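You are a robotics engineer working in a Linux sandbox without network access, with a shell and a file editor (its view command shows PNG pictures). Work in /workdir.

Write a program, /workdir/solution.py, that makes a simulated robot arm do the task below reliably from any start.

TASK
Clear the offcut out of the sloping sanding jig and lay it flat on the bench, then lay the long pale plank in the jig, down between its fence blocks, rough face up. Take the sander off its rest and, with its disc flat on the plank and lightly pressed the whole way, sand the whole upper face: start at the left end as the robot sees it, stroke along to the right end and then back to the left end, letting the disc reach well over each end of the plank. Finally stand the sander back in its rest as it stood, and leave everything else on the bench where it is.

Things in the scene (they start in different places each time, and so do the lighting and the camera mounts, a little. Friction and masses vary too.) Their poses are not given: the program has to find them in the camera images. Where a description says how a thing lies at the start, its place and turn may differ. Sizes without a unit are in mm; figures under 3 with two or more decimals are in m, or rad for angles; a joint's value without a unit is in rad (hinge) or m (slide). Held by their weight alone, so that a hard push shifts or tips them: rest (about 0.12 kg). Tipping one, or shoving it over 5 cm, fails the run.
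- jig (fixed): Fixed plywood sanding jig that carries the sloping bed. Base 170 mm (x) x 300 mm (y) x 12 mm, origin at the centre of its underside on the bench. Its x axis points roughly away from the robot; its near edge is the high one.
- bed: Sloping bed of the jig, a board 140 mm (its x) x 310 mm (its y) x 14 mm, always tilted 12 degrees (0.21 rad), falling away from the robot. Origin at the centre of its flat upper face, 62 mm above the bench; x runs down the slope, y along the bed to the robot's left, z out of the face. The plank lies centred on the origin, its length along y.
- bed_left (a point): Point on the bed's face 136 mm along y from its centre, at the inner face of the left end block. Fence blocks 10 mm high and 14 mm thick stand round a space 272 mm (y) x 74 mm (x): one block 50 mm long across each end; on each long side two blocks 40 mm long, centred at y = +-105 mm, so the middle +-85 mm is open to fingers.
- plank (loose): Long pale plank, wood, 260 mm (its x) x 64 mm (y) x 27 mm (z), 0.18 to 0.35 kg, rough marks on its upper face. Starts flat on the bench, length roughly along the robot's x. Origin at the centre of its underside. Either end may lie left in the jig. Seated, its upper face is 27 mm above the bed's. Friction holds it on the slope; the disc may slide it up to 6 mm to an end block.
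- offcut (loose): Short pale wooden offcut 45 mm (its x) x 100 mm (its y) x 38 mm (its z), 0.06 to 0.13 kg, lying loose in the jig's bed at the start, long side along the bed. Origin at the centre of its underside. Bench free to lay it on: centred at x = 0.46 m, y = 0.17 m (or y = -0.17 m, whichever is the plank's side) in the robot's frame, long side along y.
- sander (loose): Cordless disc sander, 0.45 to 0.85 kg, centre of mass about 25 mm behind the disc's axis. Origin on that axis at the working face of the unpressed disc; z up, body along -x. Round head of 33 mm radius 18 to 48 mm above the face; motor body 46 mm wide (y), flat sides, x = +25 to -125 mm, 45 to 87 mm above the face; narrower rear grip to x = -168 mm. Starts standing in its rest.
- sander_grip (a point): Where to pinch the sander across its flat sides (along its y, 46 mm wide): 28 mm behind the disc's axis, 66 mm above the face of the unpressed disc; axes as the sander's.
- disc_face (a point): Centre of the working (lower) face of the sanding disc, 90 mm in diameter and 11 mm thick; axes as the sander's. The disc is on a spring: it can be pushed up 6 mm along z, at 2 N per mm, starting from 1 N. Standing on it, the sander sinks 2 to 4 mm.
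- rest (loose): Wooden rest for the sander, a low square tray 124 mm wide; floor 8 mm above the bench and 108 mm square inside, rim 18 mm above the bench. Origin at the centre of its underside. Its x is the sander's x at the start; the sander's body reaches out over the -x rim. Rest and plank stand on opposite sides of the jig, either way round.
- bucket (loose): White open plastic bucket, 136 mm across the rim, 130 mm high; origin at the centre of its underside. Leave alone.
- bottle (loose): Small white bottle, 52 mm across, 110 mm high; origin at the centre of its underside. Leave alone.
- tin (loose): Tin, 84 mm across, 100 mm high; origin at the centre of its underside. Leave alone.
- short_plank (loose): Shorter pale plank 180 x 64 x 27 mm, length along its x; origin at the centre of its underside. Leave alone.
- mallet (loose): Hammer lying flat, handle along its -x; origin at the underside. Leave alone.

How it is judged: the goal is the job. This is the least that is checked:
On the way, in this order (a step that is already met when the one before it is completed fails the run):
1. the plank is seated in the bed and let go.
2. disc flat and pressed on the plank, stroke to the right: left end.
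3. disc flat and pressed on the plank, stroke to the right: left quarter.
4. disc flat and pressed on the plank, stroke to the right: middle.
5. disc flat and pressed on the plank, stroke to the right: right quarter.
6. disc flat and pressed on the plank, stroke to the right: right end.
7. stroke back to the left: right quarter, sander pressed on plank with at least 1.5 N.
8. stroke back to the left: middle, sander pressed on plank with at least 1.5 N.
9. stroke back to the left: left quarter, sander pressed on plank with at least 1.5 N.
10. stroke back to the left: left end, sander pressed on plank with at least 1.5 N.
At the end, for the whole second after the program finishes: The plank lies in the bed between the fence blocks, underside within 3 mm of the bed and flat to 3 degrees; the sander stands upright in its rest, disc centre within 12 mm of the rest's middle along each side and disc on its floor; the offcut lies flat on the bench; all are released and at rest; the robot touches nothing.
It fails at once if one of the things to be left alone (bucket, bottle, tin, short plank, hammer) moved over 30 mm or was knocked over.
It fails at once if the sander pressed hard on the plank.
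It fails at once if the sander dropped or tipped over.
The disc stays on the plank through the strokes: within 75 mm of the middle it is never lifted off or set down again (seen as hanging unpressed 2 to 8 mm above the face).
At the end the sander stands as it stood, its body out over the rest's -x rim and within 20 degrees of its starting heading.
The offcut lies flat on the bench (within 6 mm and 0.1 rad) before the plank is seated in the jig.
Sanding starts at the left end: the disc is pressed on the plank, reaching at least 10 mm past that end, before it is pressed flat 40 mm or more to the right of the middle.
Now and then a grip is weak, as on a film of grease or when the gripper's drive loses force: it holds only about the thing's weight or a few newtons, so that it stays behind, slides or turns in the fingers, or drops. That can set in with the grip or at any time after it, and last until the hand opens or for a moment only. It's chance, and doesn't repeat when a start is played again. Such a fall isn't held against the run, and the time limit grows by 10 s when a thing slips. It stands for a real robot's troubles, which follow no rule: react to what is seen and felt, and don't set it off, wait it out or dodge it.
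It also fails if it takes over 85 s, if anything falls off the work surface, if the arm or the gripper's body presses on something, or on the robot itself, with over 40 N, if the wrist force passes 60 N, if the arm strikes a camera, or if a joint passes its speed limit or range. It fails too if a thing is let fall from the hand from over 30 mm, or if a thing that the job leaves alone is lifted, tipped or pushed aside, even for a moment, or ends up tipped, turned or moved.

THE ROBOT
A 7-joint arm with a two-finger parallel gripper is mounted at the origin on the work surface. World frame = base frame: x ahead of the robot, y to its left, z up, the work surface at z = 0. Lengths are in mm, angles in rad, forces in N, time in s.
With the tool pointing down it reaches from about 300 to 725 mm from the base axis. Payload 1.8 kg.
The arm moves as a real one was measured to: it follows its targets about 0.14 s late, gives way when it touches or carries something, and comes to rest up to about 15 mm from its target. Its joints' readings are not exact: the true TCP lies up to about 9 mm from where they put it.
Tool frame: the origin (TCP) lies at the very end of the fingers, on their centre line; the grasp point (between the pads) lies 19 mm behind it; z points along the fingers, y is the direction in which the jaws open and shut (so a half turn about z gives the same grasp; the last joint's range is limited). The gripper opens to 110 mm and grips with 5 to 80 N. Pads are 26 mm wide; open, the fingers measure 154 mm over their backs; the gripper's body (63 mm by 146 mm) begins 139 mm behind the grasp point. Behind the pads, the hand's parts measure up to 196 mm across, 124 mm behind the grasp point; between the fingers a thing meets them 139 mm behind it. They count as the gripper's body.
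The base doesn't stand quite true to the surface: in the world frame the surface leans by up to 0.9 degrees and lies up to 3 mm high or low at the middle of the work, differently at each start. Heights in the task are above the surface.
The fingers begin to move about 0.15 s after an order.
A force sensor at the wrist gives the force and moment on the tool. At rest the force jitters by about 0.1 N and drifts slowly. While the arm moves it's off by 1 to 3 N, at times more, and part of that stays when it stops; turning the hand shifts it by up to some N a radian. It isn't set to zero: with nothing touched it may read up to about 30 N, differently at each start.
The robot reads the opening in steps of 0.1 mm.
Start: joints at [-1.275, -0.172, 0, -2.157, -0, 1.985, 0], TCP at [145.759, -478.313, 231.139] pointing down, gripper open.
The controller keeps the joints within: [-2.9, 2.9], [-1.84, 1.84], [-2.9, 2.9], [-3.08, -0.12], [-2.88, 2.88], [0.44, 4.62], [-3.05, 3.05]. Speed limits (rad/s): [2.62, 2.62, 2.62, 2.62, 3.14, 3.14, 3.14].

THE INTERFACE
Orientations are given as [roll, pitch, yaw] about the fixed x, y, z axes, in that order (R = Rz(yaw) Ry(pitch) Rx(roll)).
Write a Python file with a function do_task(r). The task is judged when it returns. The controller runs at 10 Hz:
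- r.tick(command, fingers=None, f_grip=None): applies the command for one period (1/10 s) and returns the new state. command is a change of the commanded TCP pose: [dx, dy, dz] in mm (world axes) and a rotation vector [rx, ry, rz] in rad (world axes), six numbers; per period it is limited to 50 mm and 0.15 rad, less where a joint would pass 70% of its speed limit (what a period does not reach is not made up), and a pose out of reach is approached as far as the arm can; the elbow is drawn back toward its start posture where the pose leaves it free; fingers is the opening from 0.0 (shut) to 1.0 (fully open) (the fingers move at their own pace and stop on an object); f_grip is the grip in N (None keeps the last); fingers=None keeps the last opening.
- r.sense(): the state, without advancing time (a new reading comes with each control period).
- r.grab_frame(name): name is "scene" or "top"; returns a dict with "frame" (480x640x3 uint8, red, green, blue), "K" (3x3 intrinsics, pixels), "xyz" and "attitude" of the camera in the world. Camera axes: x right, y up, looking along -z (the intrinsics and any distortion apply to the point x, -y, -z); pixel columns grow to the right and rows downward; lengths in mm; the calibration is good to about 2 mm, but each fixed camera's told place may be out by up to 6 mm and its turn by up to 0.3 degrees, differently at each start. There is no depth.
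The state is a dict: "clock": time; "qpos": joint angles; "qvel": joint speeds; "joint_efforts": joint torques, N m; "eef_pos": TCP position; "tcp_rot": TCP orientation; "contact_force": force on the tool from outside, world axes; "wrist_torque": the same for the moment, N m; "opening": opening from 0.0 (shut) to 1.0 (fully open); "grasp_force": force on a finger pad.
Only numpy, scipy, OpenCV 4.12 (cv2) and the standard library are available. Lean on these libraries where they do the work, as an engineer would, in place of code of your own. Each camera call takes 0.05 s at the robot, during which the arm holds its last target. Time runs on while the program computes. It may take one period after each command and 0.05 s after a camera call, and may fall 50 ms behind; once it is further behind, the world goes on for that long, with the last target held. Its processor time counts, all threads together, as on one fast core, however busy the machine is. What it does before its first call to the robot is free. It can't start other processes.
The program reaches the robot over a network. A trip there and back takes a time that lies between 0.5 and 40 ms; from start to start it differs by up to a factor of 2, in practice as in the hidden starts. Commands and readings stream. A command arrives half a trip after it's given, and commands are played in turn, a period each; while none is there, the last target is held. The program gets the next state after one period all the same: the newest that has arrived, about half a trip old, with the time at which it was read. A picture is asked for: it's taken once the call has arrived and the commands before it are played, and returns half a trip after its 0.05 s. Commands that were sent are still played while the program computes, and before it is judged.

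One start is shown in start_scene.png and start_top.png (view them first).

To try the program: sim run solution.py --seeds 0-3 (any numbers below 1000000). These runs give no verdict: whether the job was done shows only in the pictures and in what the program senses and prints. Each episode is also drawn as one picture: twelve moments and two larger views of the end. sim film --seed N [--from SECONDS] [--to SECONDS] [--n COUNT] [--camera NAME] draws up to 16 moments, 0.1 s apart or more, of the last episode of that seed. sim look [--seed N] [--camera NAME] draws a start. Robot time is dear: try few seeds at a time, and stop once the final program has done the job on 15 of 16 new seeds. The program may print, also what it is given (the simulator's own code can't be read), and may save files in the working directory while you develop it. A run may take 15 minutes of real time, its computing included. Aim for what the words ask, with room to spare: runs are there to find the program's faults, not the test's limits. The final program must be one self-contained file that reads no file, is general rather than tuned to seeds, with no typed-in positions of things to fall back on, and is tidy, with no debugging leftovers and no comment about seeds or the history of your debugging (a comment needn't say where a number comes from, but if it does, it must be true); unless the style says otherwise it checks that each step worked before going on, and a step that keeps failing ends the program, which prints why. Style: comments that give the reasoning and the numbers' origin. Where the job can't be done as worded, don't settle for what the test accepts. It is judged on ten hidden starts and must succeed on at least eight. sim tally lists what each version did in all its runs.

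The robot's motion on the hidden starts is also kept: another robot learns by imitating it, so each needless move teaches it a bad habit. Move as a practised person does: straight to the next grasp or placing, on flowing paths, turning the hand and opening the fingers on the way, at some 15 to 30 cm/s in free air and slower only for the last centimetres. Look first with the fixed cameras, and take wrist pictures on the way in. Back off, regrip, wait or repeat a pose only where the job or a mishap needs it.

View /workdir/start_scene.png

View /workdir/start_top.png

```bash
cd /workdir; ls -la; sim --help; sim run --help; sim look --help; sim film --help; python -V; nproc
```

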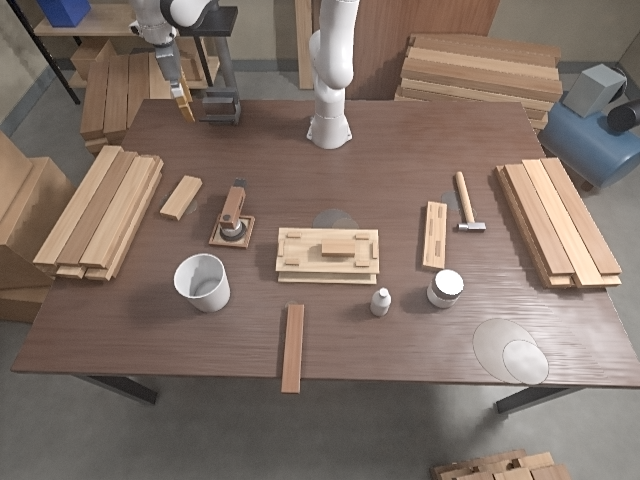

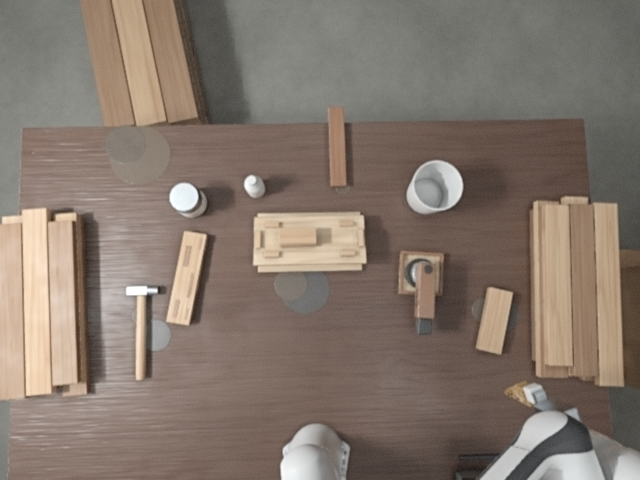

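```text
total 776
drwxr-xr-x  3 agent agent   4096 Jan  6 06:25 .
drwxr-xr-x 23 root  root    4096 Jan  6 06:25 ..
drwxr-xr-x  2 agent agent   4096 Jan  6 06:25 pics
-rw-r--r--  1 agent agent 400283 Jan  1  1970 start_scene.png
-rw-r--r--  1 agent agent 378045 Jan  1  1970 start_top.png
usage: sim [-h] {run,look,film,tally} ...

positional arguments:
  {run,look,film,tally}

options:
  -h, --help            show this help message and exit
usage: sim run [-h] [--seeds SEEDS] [--film] program

positional arguments:
  program

options:
  -h, --help     show this help message and exit
  --seeds SEEDS
  --film
usage: sim look [-h] [--seed SEED] [--camera CAMERA]

options:
  -h, --help       show this help message and exit
  --seed SEED
  --camera CAMERA
usage: sim film [-h] [--seed SEED] [--from START] [--to STOP] [--n N]
                [--camera CAMERA]

options:
  -h, --help       show this help message and exit
  --seed SEED
  --from START
  --to STOP
  --n N
  --camera CAMERA
Python 3.13.15
4
```

```bash
cd /workdir; mkdir -p dev data; cat > dev/grab.py <<'E'
import numpy as np, pickle, os, time
def do_task(r):
    s=r.sense(); print(s)
    out={'s':s}
    for n in ('scene','top'):
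        out[n]=[r.grab_frame(n) for _ in range(3)]
        print({k:v for k,v in out[n][0].items() if k!='frame'})
    i=len([f for f in os.listdir('/workdir/data') if f.startswith('g')])
    pickle.dump(out,open('/workdir/data/g%d_%d.pk'%(time.time()*1000%1e9,i),'wb'))
E
time sim run dev/grab.py --seeds 0-1; ls data pics; sim tally
```

```text
seed 0: ran (1.7 s)
  peaks (forces smoothed over 0.04 s; joint_speed as a share of its limit): {'wrist_N': 0.05, 'joint_speed': 0.0}
  printed:
    {'clock': 0.0, 'qpos': array([-1.27500431e+00, -1.72496928e-01,  2.04350758e-05, -2.15728549e+00,
           -2.15600156e-07,  1.98513371e+00,  8.36099436e-06]), 'qvel': array([-0.00384961, -0.00119023, -0.00294936,  0.00025543,  0.00169587,
            0.00531915,  0.00066773]), 'joint_efforts': array([-6.06303726e-02, -2.67060549e+01, -2.16899983e-01,  2.51441171e+01,
            7.23628518e-01,  2.65877570e+00, -2.19149480e-02]), 'eef_pos': array([ 145.73011926, -478.1914522 ,  231.26110622]), 'tcp_rot': array([ 3.14158895e+00, -3.45147692e-04, -1.27499245e+00]), 'contact_force': array([ 2.40748389,  4.57538373, -7.66046312]), 'wrist_torque': array([ 0.15048178, -0.01052506,  0.03964488]), 'grasp_force': 0.0, 'opening': 1.0004343891402716}
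    {'K': array([[356.38365145,   0.        , 321.48822274],
           [  0.        , 356.38365145, 240.2498766 ],
           [  0.        ,   0.        ,   1.        ]]), 'xyz': array([ 1.13345229e+03, -5.87591645e-01,  1.01672789e+03]), 'attitude': array([ 0.55247486, -0.0139755 ,  1.60626889])}
    {'K': array([[430.40173988,   0.        , 320.50108436],
           [  0.        , 430.40173988, 249.2061292 ],
           [  0.        ,   0.        ,   1.        ]]), 'xyz': array([ 457.10376882,  -30.46968658, 1227.90040515]), 'attitude': array([ 0.0923306 ,  0.00631263, -1.57814426])}
seed 1: ran (1.71 s)
  peaks (forces smoothed over 0.04 s; joint_speed as a share of its limit): {'wrist_N': 0.06, 'joint_speed': 0.0}
  printed:
    {'clock': 0.0, 'qpos': array([-1.27499917e+00, -1.72495374e-01,  1.25094931e-05, -2.15729129e+00,
            1.41398937e-06,  1.98514568e+00, -2.38442774e-06]), 'qvel': array([-3.19616673e-03, -3.96312852e-06,  4.19861118e-03,  3.08642369e-03,
            2.13377296e-03,  2.85585370e-03,  1.64248274e-03]), 'joint_efforts': array([ 3.29302668e-01, -2.68548685e+01,  2.39899964e-01,  2.51132138e+01,
            7.50048137e-01,  2.64407954e+00, -2.21150342e-02]), 'eef_pos': array([ 145.72986475, -478.19313131,  231.25863969]), 'tcp_rot': array([ 3.14159180e+00, -3.49761484e-04, -1.27498503e+00]), 'contact_force': array([ 0.66703927, -4.39877974, -1.9763505 ]), 'wrist_torque': array([ 0.01198005, -0.00922994,  0.01263491]), 'grasp_force': 0.0, 'opening': 1.0004343891402716}
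    {'K': array([[356.38365145,   0.        , 321.48822274],
           [  0.        , 356.38365145, 240.2498766 ],
           [  0.        ,   0.        ,   1.        ]]), 'xyz': array([1148.04254931,  -12.71509698,  968.28783611]), 'attitude': array([ 0.58052274, -0.00539719,  1.55460199])}
    {'K': array([[430.40173988,   0.        , 320.50108436],
           [  0.        , 430.40173988, 249.2061292 ],
           [  0.        ,   0.        ,   1.        ]]), 'xyz': array([ 454.77427241,   -8.61954004, 1247.5956168 ]), 'attitude': array([ 0.08964471,  0.00173932, -1.5909251 ])}
2 run
data:
g216760570_0.pk
g216761003_1.pk

pics:
version 1, dev/grab.py: 2 runs, on seeds 0-1; peak wrist force 0 N, highest fall 0 mm, largest shift of a thing to be left alone 0 mm
The program as it stands hasn't run.

real	0m11.745s
user	0m0.063s
sys	0m0.020s
```

```bash
cd /workdir; sim run dev/grab.py --seeds 2-13 | grep -v "^ " ; ls data; sim look --seed 0; sim look --seed 0 --camera wrist; ls pics; python -c "
import pickle,glob
for f in sorted(glob.glob('data/g*'))[:1]:
    d=pickle.load(open(f,'rb')); print(d['top'][0].keys())
"
```

```text
seed 2: ran (1.76 s)
seed 3: ran (1.71 s)
seed 4: ran (1.75 s)
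seed 5: ran (1.72 s)
seed 6: ran (1.68 s)
seed 7: ran (1.72 s)
seed 8: ran (1.73 s)
seed 9: ran (1.7 s)
seed 10: ran (1.76 s)
seed 11: ran (1.74 s)
seed 12: ran (1.76 s)
seed 13: ran (1.73 s)
12 run
g216760570_0.pk
g216761003_1.pk
g216781765_2.pk
g216782035_3.pk
g216782117_4.pk
g216782134_5.pk
g216795169_6.pk
g216795374_7.pk
g216795471_8.pk
g216795746_9.pk
g216808229_10.pk
g216808362_11.pk
g216808372_12.pk
g216808575_13.pk
picture: /workdir/pics/look_1.png
look_1.png
dict_keys(['frame', 'K', 'xyz', 'attitude'])
refused: cameras: scene, top
```

```bash
cd /workdir; cat > dev/mont.py <<'E'
import pickle,glob,cv2,numpy as np
fs=sorted(glob.glob('data/g*'))
D=[pickle.load(open(f,'rb')) for f in fs]
for i,d in enumerate(D): print(i,d['s']['contact_force'].round(1),d['top'][0]['xyz'].round(),d['top'][0]['attitude'].round(3),d['scene'][0]['xyz'].round(),d['scene'][0]['attitude'].round(3), np.std(d['top'][0]['frame'].astype(float)-d['top'][1]['frame']))
for cam,sl in (('top',np.s_[90:420,80:560]),('scene',np.s_[100:430,80:560])):
    ims=[d[cam][0]['frame'][sl][...,::-1] for d in D[:12]]
    cv2.imwrite(f'pics/m_{cam}.png',np.vstack([np.hstack(ims[i:i+3]) for i in range(0,12,3)]))
d=D[0]
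cv2.imwrite('pics/z.png',np.vstack([cv2.resize(d[c][0]['frame'][sl][...,::-1],None,fx=4,fy=4,interpolation=cv2.INTER_CUBIC) for c,sl in (('top',np.s_[180:350,140:500]),('scene',np.s_[150:310,140:500]))]))
E
python dev/mont.py
```

View /workdir/pics/m_top.png

View /workdir/pics/m_scene.png

View /workdir/pics/z.png

```text
0 [ 0.7 -4.4 -2. ] [ 455.   -9. 1248.] [ 0.09   0.002 -1.591] [1148.  -13.  968.] [ 0.581 -0.005  1.555] 2.4339167393300776
1 [ 2.4  4.6 -7.7] [ 457.  -30. 1228.] [ 0.092  0.006 -1.578] [ 1.133e+03 -1.000e+00  1.017e+03] [ 0.552 -0.014  1.606] 2.445918874288973
2 [-0.2 -1.6 -6.6] [ 447.   -6. 1251.] [ 0.1   -0.015 -1.556] [1150.    4. 1001.] [0.556 0.    1.614] 2.6236109793942175
3 [2.2 0.  0.3] [ 445.  -15. 1249.] [ 0.083  0.012 -1.547] [1137.   -6. 1008.] [5.430e-01 1.000e-03 1.598e+00] 2.4547375721631566
4 [ 1.  -5.4 -1.1] [ 450.  -14. 1237.] [ 0.088 -0.004 -1.587] [1140.  -17.  999.] [ 0.552 -0.024  1.61 ] 2.644911102579412
5 [-5.4 -0.5 -1.6] [ 451.  -19. 1254.] [ 0.097  0.012 -1.559] [1158.   26.  998.] [0.591 0.007 1.59 ] 2.505039484806762
6 [-2.4  6.1  0.7] [ 490.  -27. 1243.] [ 0.066  0.    -1.558] [ 1.146e+03 -1.000e+00  1.003e+03] [ 0.564 -0.004  1.576] 2.6237577503787146
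7 [-0.1  0.2  3.9] [ 478.    0. 1242.] [ 0.07  -0.027 -1.548] [1172.    8.  971.] [0.608 0.013 1.604] 2.615211029235478
8 [ 1.3 -4.3  0.5] [ 427.  -34. 1231.] [ 0.113  0.025 -1.541] [1121.  -21.  980.] [0.551 0.002 1.572] 2.491747413985431
9 [-2.4 -1.6 -3.4] [ 462.   -4. 1251.] [ 0.092 -0.008 -1.598] [1151.   20.  980.] [ 0.574 -0.     1.603] 2.5207823749072724
10 [ 1.9  6.  -1.5] [ 447.    6. 1240.] [ 0.098 -0.022 -1.567] [1130.   21. 1017.] [5.430e-01 1.000e-03 1.648e+00] 2.4593314027489903
11 [-3.6  2.3 -2.8] [ 439.  -12. 1254.] [ 0.1    0.009 -1.577] [1122.   29. 1000.] [0.557 0.005 1.63 ] 2.3854829401727335
12 [1.6 7.9 4.6] [ 489.  -27. 1259.] [ 4.300e-02 -1.000e-03 -1.546e+00] [1146.    7.  994.] [ 0.545 -0.008  1.598] 2.592021651724254
13 [-1.2 10.4  2.9] [ 484.  -18. 1254.] [ 0.064  0.007 -1.581] [1166.    5.  998.] [0.592 0.005 1.583] 2.6086758362420928
```

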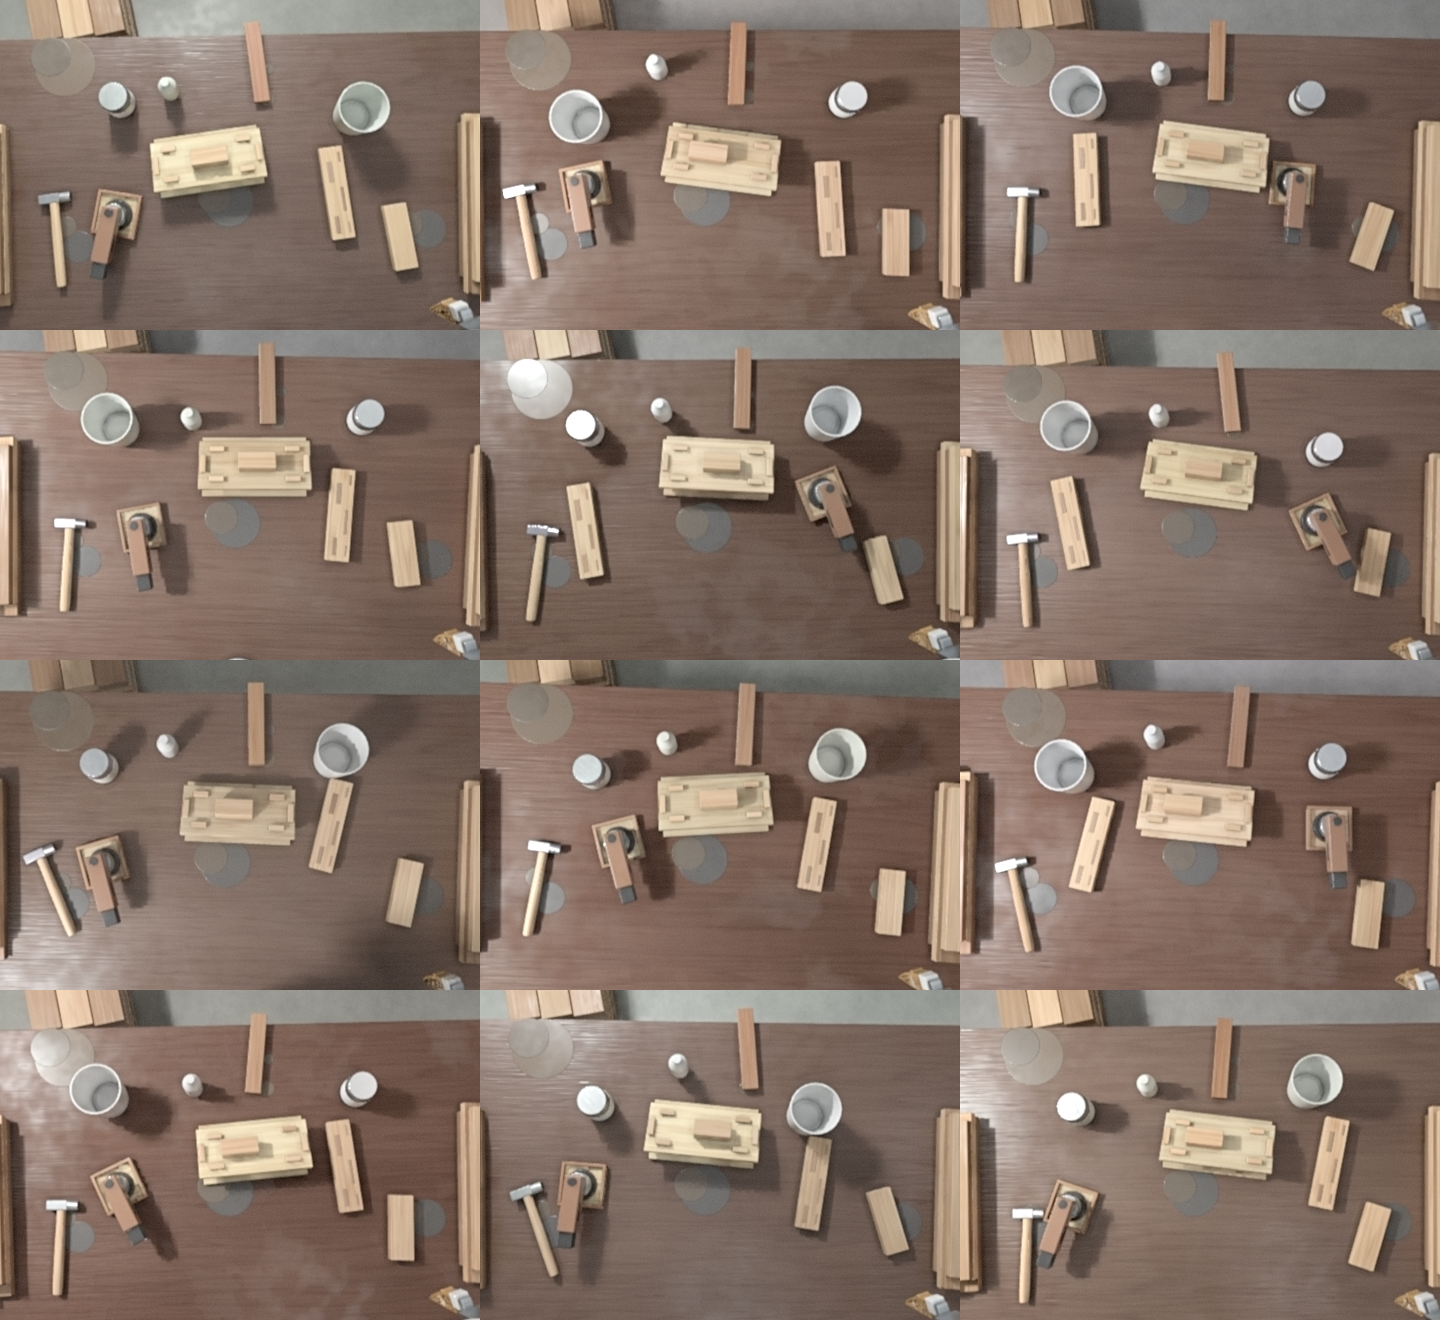

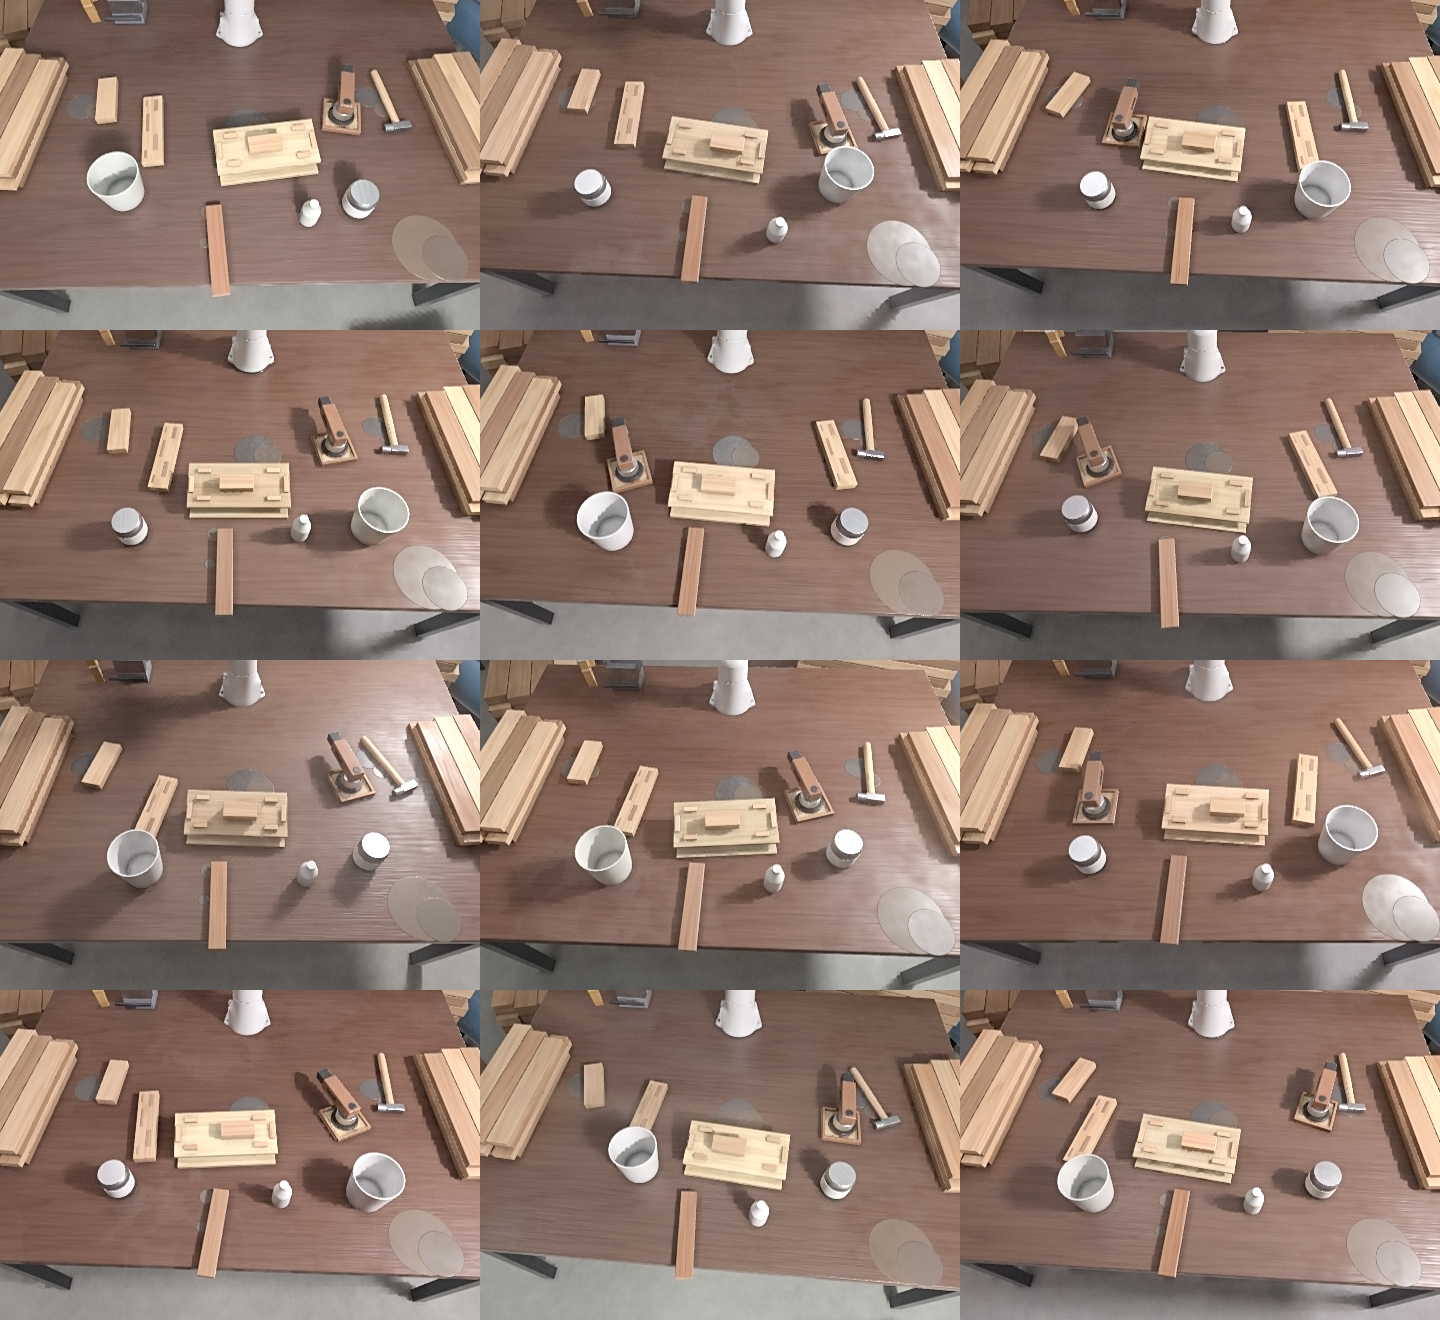

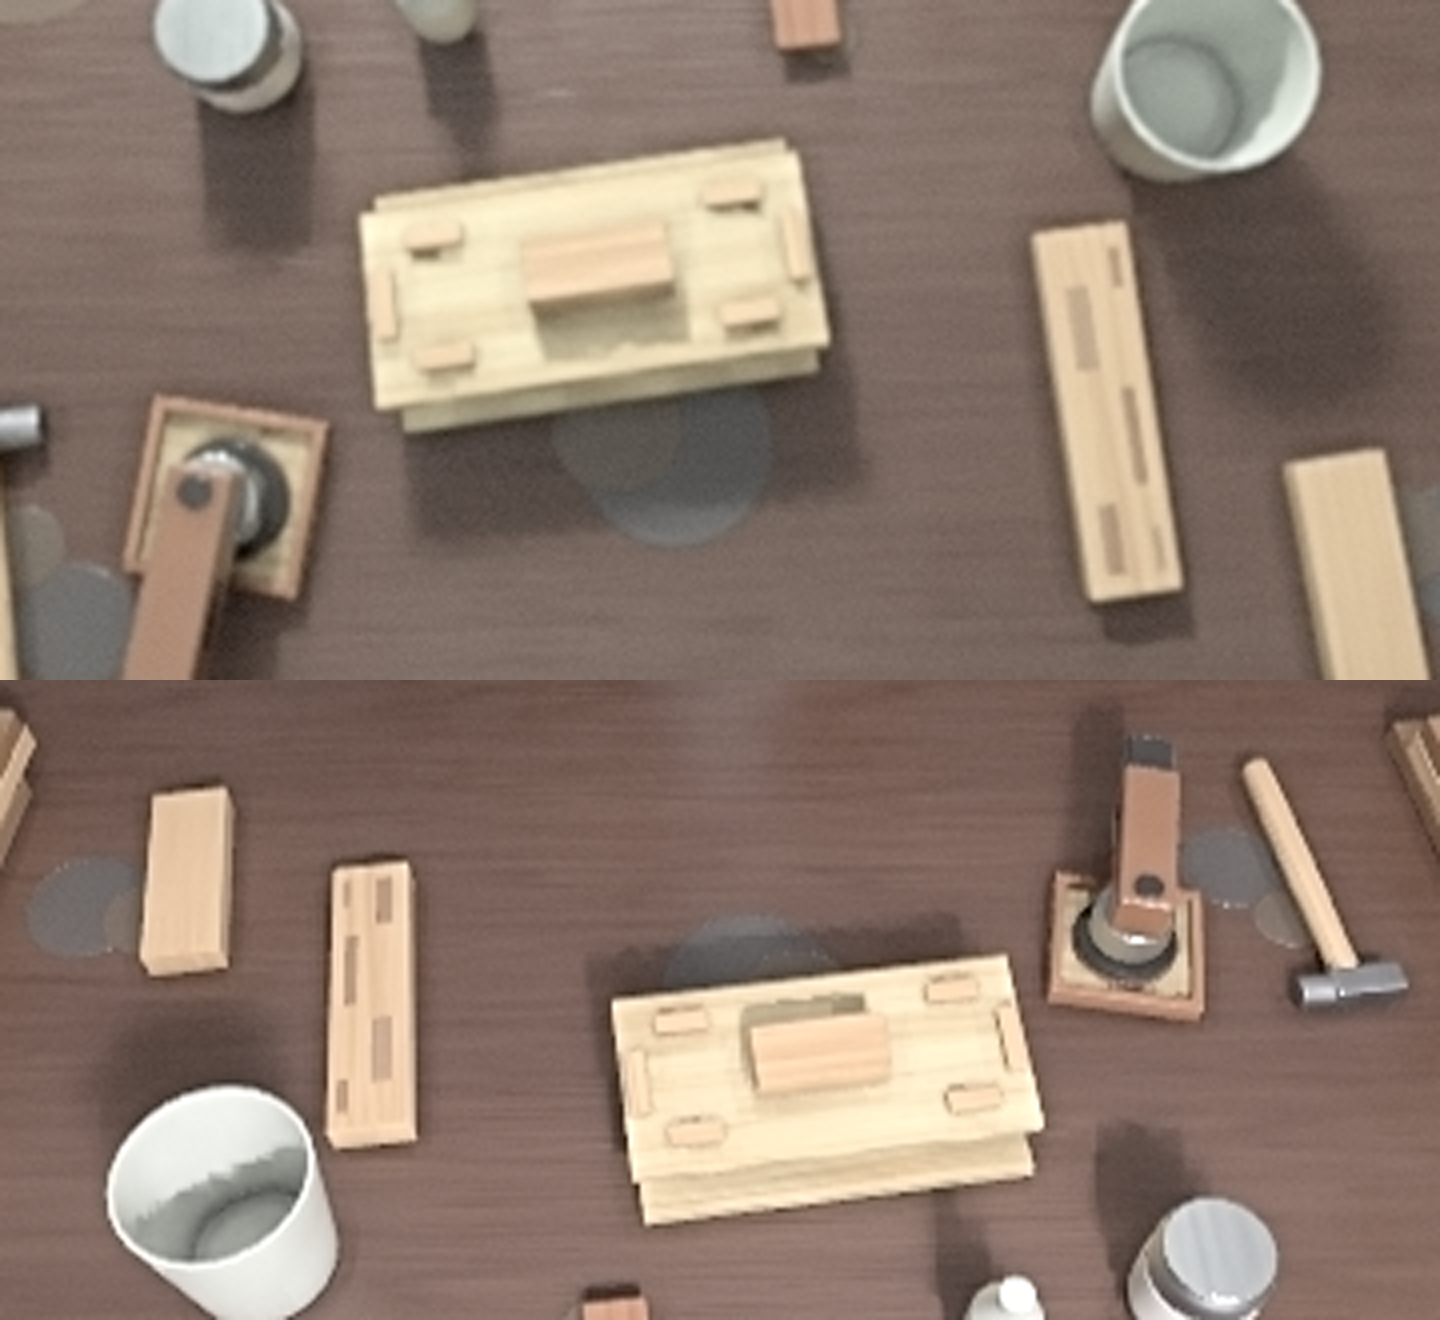

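```bash
cd /workdir; cat > dev/probe.py <<'E'
import numpy as np, pickle, time
from scipy.spatial.transform import Rotation as Ro, Slerp
def do_task(r):
    s=r.sense(); log=[]; fr=[]
    p=s['eef_pos'].copy(); R=Ro.from_euler('xyz',s['tcp_rot'])
    def go(p1,yaw,pitch=0,T=2.0,hold=8,f=None):
        nonlocal p,R
        R1=Ro.from_euler('y',pitch)*Ro.from_euler('xyz',[np.pi,0,yaw]); p1=np.array(p1,float)
        n=int(T*10); p0=p.copy(); sl=Slerp([0,1],Ro.concatenate([R,R1]))
        for i in range(1,n+hold+1):
            t=min(i/n,1); u=t**3*(10-15*t+6*t*t); u=min(u,1)
            pn=p0+u*(p1-p0); Rn=sl(u)
            s=r.tick(np.r_[pn-p,(Rn*R.inv()).as_rotvec()],f); p,R=pn,Rn
            log.append((p.copy(),R.as_matrix(),s))
        fr.append((s,r.grab_frame('top'),r.grab_frame('scene')))
    go([450,-200,200],-1.57,f=.8)
    go([590,0,160],-1.57,.21)
    go([590,120,160],-1.57,.21,T=2)
    go([590,-120,160],-1.57,.21,T=4)
    go([450,170,100],-1.57,0)
    go([450,300,150],0,0)
    go([450,300,145],0,0,T=.5)
    go([450,300,140],0,0,T=.5)
    go([455,300,140],0,0,T=.5)
    go([590,0,180],0,.21,f=.42)
    go([450,-300,150],0,0,f=.8)
    pickle.dump((log,fr),open('/workdir/data/probe%d.pk'%(time.time()*1000%1e9),'wb'))
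E
sim run dev/probe.py --seeds 0-1; ls data pics
```

```text
seed 0: ran (31.07 s)
  peaks (forces smoothed over 0.04 s; joint_speed as a share of its limit): {'wrist_N': 1.41, 'joint_speed': 0.39}
seed 1: ran (31.11 s)
  peaks (forces smoothed over 0.04 s; joint_speed as a share of its limit): {'wrist_N': 1.4, 'joint_speed': 0.39}
seed 0 drawn, picture: /workdir/pics/film_16_0.png
seed 1 drawn, picture: /workdir/pics/film_16_1.png
2 run
data:
g216760570_0.pk
g216761003_1.pk
g216781765_2.pk
g216782035_3.pk
g216782117_4.pk
g216782134_5.pk
g216795169_6.pk
g216795374_7.pk
g216795471_8.pk
g216795746_9.pk
g216808229_10.pk
g216808362_11.pk
g216808372_12.pk
g216808575_13.pk
probe217008581.pk
probe217009386.pk

pics:
film_16_0.png
film_16_1.png
look_1.png
m_scene.png
m_top.png
z.png
```

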